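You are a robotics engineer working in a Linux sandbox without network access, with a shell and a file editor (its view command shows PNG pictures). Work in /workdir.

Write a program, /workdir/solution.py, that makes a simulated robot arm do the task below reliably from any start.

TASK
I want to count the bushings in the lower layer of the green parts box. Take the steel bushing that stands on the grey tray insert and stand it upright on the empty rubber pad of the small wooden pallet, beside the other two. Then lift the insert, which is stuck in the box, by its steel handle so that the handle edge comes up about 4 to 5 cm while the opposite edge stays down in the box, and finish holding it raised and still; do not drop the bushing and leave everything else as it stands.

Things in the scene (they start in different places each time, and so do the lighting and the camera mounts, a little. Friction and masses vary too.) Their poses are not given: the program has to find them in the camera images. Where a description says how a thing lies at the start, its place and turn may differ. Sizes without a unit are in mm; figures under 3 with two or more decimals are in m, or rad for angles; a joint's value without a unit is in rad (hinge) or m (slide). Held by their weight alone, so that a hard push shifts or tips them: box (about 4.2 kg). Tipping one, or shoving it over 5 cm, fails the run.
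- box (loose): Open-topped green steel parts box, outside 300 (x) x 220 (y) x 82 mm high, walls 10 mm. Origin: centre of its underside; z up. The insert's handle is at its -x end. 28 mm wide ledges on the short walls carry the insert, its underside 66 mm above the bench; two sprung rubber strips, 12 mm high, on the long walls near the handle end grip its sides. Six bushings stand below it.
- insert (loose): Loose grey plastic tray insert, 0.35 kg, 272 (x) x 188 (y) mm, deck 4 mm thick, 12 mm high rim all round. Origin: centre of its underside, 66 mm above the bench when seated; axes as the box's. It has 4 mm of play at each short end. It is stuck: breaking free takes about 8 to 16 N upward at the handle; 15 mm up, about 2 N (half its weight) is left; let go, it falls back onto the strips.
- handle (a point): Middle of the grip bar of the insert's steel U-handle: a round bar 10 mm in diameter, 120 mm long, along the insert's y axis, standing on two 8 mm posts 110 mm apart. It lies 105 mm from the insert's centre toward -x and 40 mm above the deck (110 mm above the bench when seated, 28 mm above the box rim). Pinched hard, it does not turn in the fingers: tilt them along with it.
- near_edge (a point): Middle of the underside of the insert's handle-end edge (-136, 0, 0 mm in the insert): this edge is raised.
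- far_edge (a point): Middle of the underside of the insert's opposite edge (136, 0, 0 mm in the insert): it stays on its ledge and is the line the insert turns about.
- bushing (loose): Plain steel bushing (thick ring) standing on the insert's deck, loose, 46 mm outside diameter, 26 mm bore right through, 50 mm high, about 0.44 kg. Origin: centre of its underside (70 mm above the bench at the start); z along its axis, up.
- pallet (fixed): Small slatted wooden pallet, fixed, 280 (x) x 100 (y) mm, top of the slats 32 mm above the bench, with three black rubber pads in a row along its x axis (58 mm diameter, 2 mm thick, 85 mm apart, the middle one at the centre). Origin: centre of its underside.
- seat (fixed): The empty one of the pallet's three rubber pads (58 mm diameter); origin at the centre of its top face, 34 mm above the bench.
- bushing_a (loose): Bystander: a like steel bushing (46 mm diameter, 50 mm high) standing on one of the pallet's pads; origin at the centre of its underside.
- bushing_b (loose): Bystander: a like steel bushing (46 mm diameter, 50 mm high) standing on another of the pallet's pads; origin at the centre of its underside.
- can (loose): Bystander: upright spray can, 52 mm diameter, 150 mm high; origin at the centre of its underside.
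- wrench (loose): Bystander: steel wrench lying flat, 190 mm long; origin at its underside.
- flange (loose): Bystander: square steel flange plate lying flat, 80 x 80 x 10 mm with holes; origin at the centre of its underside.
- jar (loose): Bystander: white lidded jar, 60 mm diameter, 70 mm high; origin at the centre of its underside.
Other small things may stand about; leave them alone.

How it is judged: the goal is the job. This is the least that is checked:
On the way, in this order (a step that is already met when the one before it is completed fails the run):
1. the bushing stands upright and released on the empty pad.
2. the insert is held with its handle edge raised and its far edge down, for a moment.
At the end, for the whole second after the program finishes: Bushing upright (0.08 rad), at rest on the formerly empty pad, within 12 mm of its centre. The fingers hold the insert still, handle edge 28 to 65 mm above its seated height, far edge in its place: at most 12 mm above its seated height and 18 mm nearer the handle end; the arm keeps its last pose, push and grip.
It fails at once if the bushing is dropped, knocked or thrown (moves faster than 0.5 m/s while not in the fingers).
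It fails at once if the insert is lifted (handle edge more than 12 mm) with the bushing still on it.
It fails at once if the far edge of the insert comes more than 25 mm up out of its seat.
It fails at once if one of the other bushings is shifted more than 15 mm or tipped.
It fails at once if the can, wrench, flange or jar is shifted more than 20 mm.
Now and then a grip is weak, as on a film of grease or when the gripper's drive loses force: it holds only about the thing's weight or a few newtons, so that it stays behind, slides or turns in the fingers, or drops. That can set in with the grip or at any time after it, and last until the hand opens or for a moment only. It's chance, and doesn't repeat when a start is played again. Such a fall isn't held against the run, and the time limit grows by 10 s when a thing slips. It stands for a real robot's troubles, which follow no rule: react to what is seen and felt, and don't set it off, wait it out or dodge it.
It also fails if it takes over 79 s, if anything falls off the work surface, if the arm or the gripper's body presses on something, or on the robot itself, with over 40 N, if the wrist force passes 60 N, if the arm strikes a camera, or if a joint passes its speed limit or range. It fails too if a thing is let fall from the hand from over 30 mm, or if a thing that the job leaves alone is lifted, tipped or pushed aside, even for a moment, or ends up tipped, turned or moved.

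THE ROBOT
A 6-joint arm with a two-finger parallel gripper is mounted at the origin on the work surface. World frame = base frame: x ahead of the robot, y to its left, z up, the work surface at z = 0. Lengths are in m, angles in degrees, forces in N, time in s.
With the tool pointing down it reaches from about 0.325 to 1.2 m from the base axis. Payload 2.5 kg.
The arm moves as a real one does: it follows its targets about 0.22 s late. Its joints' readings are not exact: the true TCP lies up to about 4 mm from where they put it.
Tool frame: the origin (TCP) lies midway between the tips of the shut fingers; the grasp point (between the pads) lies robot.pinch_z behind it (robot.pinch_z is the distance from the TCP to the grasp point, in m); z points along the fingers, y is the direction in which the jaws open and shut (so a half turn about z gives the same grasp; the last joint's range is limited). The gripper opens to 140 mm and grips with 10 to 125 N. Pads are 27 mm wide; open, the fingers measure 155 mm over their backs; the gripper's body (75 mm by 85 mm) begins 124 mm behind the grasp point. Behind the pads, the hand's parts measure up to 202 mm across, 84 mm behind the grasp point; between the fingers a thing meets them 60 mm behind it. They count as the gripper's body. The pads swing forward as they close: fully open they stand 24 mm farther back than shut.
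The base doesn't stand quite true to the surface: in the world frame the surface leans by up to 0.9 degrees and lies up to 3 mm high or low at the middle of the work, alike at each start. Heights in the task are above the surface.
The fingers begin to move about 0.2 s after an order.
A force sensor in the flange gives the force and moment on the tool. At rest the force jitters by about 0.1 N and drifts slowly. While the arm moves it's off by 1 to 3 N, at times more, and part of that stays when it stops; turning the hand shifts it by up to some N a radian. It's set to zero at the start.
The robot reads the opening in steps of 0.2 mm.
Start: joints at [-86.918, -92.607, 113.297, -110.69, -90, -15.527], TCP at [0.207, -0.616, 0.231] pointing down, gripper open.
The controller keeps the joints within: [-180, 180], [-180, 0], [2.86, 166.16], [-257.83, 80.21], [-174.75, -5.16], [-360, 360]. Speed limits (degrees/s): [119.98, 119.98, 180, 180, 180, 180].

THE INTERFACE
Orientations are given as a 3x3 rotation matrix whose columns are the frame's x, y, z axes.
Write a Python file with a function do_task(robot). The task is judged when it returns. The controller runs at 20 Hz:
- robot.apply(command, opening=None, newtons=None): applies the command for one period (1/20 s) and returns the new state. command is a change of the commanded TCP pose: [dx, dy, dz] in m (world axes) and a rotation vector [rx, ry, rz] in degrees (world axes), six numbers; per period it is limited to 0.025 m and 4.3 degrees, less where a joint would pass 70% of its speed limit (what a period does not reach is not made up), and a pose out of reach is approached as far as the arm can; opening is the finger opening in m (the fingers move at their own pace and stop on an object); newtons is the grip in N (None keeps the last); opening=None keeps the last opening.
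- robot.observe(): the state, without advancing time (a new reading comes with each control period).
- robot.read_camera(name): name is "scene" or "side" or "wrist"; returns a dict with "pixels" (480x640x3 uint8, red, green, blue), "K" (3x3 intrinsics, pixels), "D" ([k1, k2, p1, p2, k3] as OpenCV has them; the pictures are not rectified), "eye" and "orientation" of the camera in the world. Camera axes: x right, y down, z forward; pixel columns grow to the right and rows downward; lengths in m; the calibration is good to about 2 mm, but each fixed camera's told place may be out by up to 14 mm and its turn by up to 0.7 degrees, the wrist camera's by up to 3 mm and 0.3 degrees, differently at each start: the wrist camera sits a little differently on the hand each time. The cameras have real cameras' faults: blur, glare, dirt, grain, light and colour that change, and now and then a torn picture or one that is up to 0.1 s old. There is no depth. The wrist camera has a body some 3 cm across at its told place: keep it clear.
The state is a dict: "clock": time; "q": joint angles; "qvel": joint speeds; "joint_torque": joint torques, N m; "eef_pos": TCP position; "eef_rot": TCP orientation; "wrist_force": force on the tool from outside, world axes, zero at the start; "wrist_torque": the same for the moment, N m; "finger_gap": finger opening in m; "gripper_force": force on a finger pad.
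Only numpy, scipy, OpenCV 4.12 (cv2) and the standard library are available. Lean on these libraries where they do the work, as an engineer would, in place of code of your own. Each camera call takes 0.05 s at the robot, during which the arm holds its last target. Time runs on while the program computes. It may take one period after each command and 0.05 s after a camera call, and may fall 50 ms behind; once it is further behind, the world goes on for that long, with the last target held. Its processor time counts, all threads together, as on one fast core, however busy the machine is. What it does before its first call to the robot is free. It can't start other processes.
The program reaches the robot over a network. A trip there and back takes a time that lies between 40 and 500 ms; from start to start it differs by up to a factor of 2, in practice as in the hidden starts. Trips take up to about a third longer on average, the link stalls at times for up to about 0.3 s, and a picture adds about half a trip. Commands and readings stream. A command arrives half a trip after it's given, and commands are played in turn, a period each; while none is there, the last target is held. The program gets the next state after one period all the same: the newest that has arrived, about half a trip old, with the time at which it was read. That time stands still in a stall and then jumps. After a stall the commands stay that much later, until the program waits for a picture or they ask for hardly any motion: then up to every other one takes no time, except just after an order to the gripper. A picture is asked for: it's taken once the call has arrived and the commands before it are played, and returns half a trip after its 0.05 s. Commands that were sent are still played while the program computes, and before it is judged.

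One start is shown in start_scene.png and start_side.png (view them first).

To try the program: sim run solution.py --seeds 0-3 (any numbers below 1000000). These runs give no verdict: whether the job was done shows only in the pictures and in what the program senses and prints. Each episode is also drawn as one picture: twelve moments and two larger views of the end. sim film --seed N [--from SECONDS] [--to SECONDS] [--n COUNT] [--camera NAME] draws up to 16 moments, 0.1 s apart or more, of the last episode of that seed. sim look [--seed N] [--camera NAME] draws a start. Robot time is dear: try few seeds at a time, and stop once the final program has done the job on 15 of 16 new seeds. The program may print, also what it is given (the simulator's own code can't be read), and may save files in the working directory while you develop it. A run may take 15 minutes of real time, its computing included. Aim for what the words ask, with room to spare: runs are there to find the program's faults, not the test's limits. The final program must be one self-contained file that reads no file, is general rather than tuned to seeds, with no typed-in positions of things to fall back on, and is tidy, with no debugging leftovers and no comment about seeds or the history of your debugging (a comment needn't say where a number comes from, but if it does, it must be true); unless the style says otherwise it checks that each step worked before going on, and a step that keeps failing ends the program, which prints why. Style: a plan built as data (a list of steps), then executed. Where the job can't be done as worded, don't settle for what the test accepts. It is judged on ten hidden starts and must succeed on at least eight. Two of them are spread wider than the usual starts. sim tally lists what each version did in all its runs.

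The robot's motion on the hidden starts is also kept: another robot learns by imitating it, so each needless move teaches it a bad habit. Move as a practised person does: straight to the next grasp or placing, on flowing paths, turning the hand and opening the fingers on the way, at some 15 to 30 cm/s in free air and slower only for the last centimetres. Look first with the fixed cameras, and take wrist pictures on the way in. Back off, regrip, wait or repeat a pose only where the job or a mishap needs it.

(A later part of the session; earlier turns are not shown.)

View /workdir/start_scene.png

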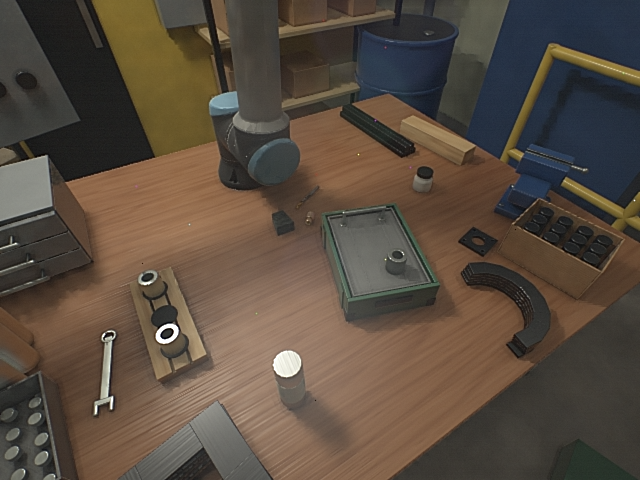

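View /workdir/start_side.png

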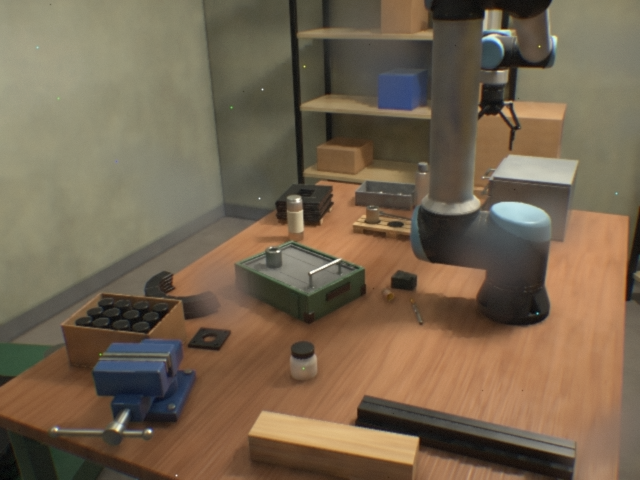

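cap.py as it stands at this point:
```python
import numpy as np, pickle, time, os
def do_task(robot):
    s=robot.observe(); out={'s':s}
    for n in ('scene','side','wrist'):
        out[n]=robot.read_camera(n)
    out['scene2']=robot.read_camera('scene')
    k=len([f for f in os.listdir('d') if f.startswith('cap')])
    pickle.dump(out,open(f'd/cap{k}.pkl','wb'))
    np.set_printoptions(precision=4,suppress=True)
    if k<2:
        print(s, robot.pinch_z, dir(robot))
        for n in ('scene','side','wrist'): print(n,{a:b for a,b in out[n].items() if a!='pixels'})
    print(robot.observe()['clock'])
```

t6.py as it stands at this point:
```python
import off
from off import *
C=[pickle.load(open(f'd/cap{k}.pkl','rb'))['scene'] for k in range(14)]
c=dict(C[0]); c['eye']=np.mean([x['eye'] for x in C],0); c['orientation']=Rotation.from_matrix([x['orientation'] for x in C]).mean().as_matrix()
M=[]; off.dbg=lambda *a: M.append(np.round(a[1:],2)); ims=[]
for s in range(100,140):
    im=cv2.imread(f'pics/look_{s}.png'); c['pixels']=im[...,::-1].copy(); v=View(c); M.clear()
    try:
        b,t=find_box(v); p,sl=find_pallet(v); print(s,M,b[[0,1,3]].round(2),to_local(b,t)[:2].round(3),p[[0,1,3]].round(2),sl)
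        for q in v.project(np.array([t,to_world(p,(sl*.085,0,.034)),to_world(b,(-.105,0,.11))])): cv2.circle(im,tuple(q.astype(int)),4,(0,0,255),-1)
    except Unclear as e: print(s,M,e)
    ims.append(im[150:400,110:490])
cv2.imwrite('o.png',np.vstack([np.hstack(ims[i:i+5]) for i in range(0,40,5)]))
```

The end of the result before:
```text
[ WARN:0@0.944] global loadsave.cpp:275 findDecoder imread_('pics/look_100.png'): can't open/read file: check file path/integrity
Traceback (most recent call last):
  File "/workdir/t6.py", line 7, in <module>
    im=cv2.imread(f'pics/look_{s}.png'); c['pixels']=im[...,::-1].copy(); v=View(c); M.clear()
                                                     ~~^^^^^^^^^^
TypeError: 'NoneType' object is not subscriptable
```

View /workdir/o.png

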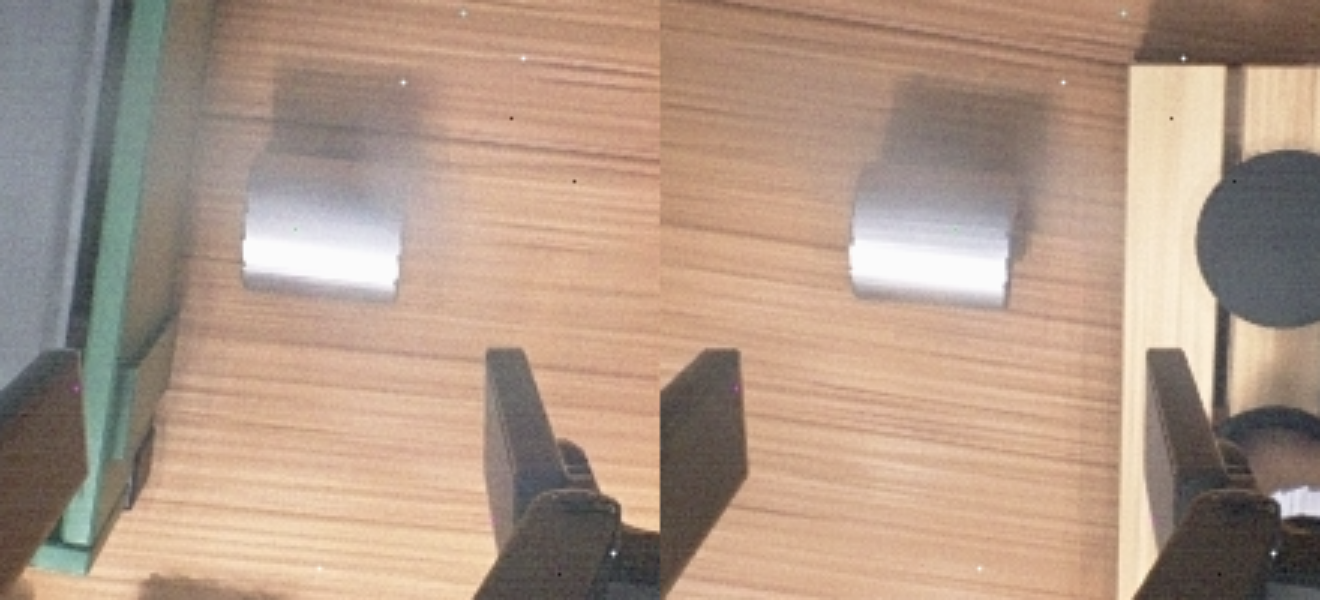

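```bash
cd /workdir; ls pics | grep -c look; sed -i 's/range(100,140)/range(13,53)/' t6.py; python3 t6.py
```

View /workdir/o.png

```text
52
13 [array([0.29, 0.29]), array([0.49, 0.33]), array([0.41, 0.34])] no green box with a bushing on its insert in the picture
14 [array([0.87, 0.56])] [ 0.56  0.17 -0.  ] [ 0.058 -0.016] [ 0.44 -0.2  -0.03] 0
15 [array([0.61, 0.62])] [ 0.53  0.17 -0.1 ] [ 0.041 -0.026] [ 0.45 -0.31  0.27] -1
16 [array([0.87, 0.76])] [0.58 0.07 0.25] [0.029 0.007] [ 0.53 -0.29 -0.2 ] -1
17 [array([0.85, 0.78])] [ 0.55  0.09 -0.28] [ 0.035 -0.034] [ 0.44 -0.28 -0.02] 1
18 [array([0.73, 0.79])] [ 0.6   0.15 -0.  ] [ 0.044 -0.01 ] [ 0.44 -0.17 -0.  ] 1
19 [array([0.91, 0.91])] [ 0.53  0.15 -0.01] [ 0.066 -0.011] [ 0.44 -0.17 -0.2 ] 0
20 [array([0.87, 0.94])] [0.55 0.05 0.18] [0.073 0.036] [ 0.48 -0.17  0.24] -1
21 [array([0.92, 0.91])] [ 0.59  0.04 -0.16] [ 0.017 -0.02 ] [ 0.53 -0.34 -0.21] 1
22 [array([0.94, 0.96])] [ 0.5   0.25 -0.16] [0.053 0.009] [ 0.45 -0.19  0.11] 0
23 [array([0.72, 0.96])] [0.55 0.15 0.04] [ 0.021 -0.015] [ 0.4  -0.36  0.1 ] 1
24 [array([0.92, 0.99])] [ 0.56 -0.01  0.07] [-0.017 -0.021] [ 0.4  -0.23  0.18] 0
25 [array([0.81, 0.76])] [ 0.53  0.15 -0.38] [ 0.052 -0.012] [ 0.51 -0.31 -0.02] -1
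26 [array([0.7 , 0.54])] [0.58 0.07 0.19] [0.065 0.008] [ 0.51 -0.27 -0.29] 0
27 [array([0.91, 0.87])] [0.58 0.08 0.15] [0.043 0.018] [ 0.43 -0.21  0.25] 1
28 [array([0.77, 0.71])] [0.6  0.12 0.23] [ 0.024 -0.001] [ 0.48 -0.21  0.09] 1
29 [array([0.95, 0.97])] [0.54 0.25 0.28] [0.071 0.002] [ 0.52 -0.35 -0.16] 1
30 [array([0.66, 0.74])] [ 0.54  0.17 -0.1 ] [ 0.021 -0.026] [ 0.46 -0.34  0.16] 0
31 [array([0.61, 0.09]), array([0.21, 0.1 ]), array([0.54, 0.46])] [ 0.53  0.29 -0.27] [ 0.021 -0.03 ] [ 0.42 -0.29 -0.04] 0
32 [array([0.93, 0.93])] [ 0.55  0.15 -0.29] [0.006 0.002] [ 0.42 -0.23 -0.1 ] 1
33 [array([0.86, 0.98])] [0.58 0.02 0.13] [0.038 0.001] [ 0.46 -0.31 -0.06] -1
34 [array([0.69, 0.87])] [0.56 0.16 0.  ] [-0.018  0.014] [ 0.45 -0.3  -0.  ] -1
35 [array([0.82, 0.98])] [ 0.59  0.15 -0.24] [ 0.059 -0.023] [ 0.45 -0.23 -0.03] 1
36 [array([0.35, 0.18]), array([0.33, 0.13]), array([0.24, 0.25])] no green box with a bushing on its insert in the picture
37 [array([0.92, 0.99])] [0.57 0.07 0.17] [0.057 0.014] [ 0.48 -0.34 -0.01] 0
38 [array([0.92, 0.9 ])] [ 0.56  0.23 -0.23] [0.063 0.011] [ 0.52 -0.33 -0.24] -1
39 [array([0.77, 0.57])] [0.5  0.26 0.32] [0.024 0.009] [ 0.43 -0.33 -0.09] -1
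40 [array([0.82, 0.66])] [0.57 0.17 0.34] [ 0.024 -0.004] [ 0.57 -0.25 -0.09] -1
41 [array([0.76, 0.79])] [ 0.53  0.18 -0.09] [ 0.073 -0.029] [ 0.46 -0.32 -0.14] 1
42 [array([0.84, 0.69])] [ 0.57 -0.03 -0.23] [ 0.006 -0.017] [ 0.45 -0.23 -0.18] 0
43 [array([0.92, 0.92])] [ 0.57  0.11 -0.11] [ 0.05  -0.039] [ 0.46 -0.3  -0.07] 0
44 [array([0.63, 0.36])] [ 0.62  0.3  -0.21] [-0.115  0.059] [ 0.48 -0.25 -0.19] 0
45 [array([0.92, 0.99])] [0.55 0.06 0.27] [ 0.05  -0.037] [ 0.51 -0.3  -0.15] 1
46 [array([0.94, 0.84])] [0.58 0.08 0.04] [-0.002 -0.012] [ 0.44 -0.32 -0.04] -1
47 [array([0.84, 0.56])] [0.63 0.06 0.19] [0.06  0.039] [ 0.48 -0.17 -0.25] 1
48 [array([0.95, 0.6 ])] [0.57 0.08 0.39] [ 0.041 -0.006] [ 0.49 -0.25 -0.04] -1
49 [array([0.93, 0.43])] [0.61 0.09 1.46] [ 0.006 -0.003] [ 0.52 -0.31  0.04] -1
50 [array([0.85, 0.99])] [0.57 0.12 0.11] [-0.036  0.034] [ 0.44 -0.28  0.  ] -1
51 [array([0.63, 0.81])] [0.59 0.03 0.31] [-0.029  0.009] [ 0.38 -0.26 -0.15] 1
52 [array([0.9, 0.8])] [ 0.55  0.07 -0.33] [ 0.067 -0.028] [ 0.35 -0.34 -0.13] 1
```

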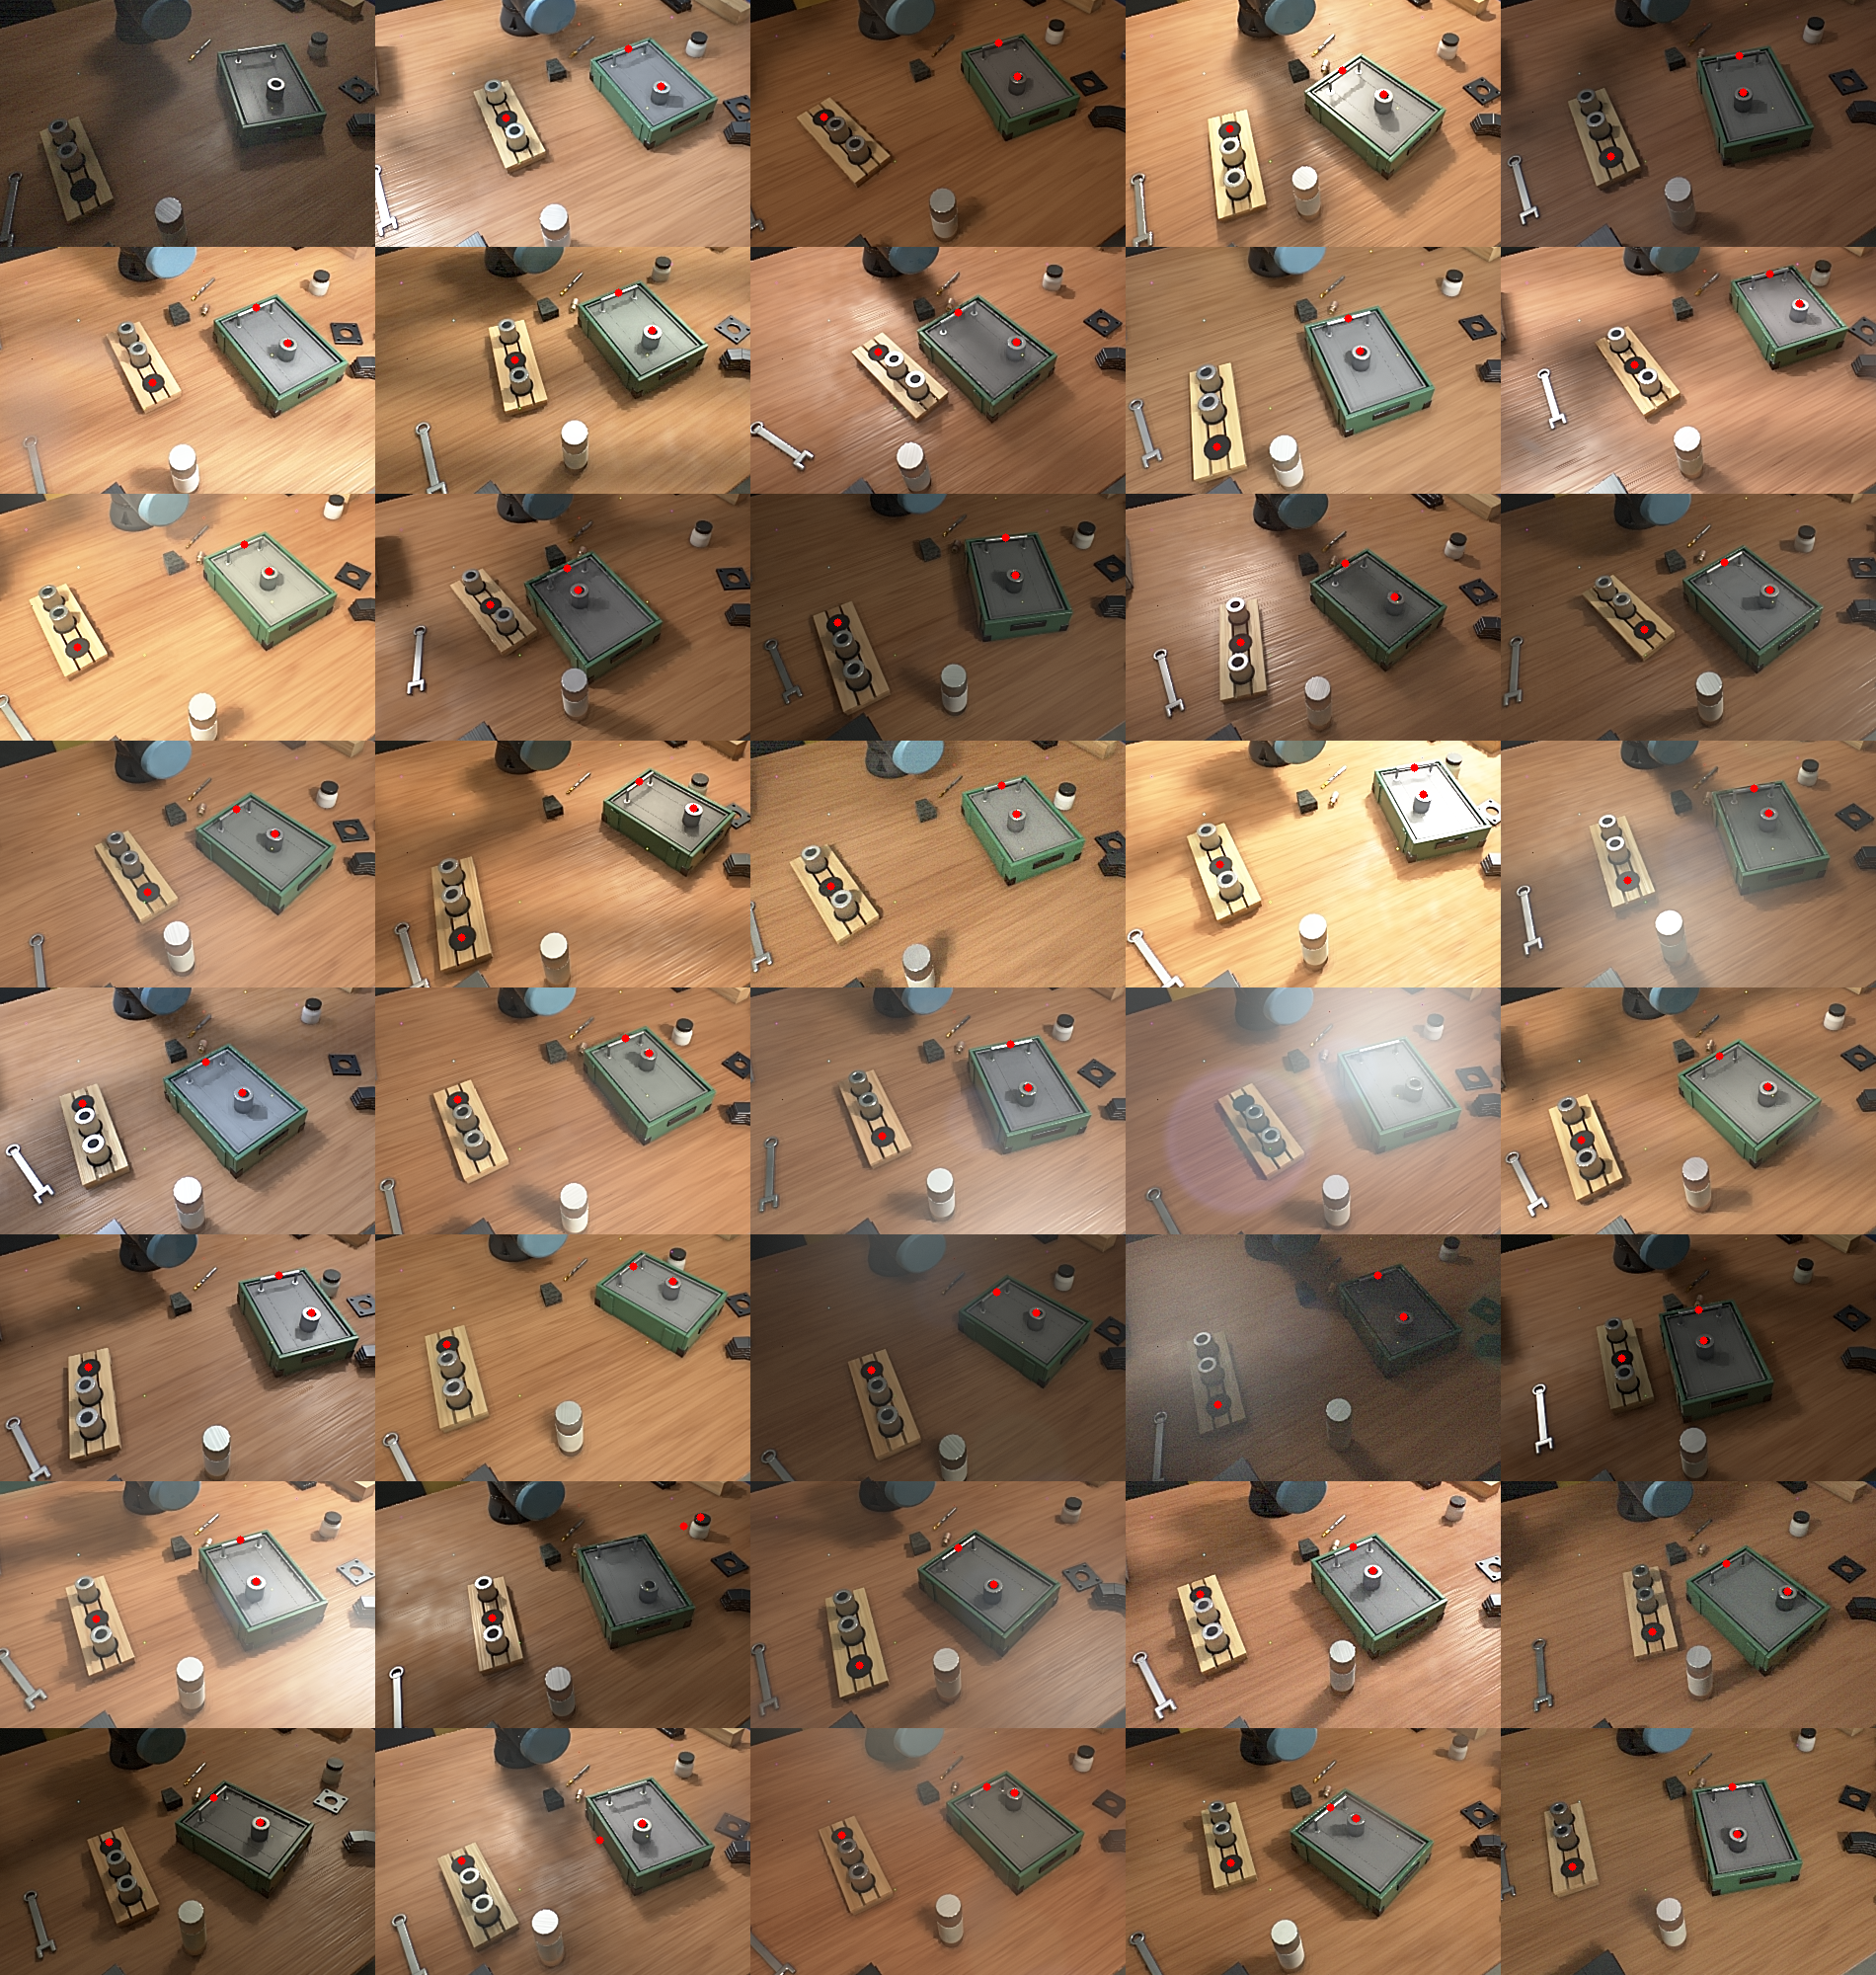

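```bash
cd /workdir; cat > cap.py <<'E'
import numpy as np, pickle
def do_task(robot):
    out={n:robot.read_camera(n) for n in ('scene','side')}
    out['scene2']=robot.read_camera('scene')
    name='d/hard%d.pkl'%int(out['scene']['eye'][0]*1e5)
    pickle.dump(out,open(name,'wb')); print(name)
E
sim run cap.py --seeds 100,118,123,128,131,136 | grep -v peaks | paste - - -; python3 -c "
import pickle,glob,cv2,numpy as np
D=[pickle.load(open(f,'rb')) for f in sorted(glob.glob('d/hard*'))]
cv2.imwrite('o.png',np.vstack([np.hstack([d[n]['pixels'][130:400,150:480] for d in D]) for n in ('scene','scene2','side')])[...,::-1])"
```

View /workdir/o.png

```text
seed 100: ran (2.22 s)	  printed:	    d/hard105112.pkl
seed 118: ran (2.29 s)	  printed:	    d/hard101283.pkl
seed 123: ran (2.24 s)	  printed:	    d/hard102510.pkl
seed 128: ran (1.99 s)	  printed:	    d/hard102902.pkl
seed 131: ran (2.47 s)	  printed:	    d/hard104251.pkl
seed 136: ran (1.97 s)	  printed:	    d/hard105077.pkl
6 run
```

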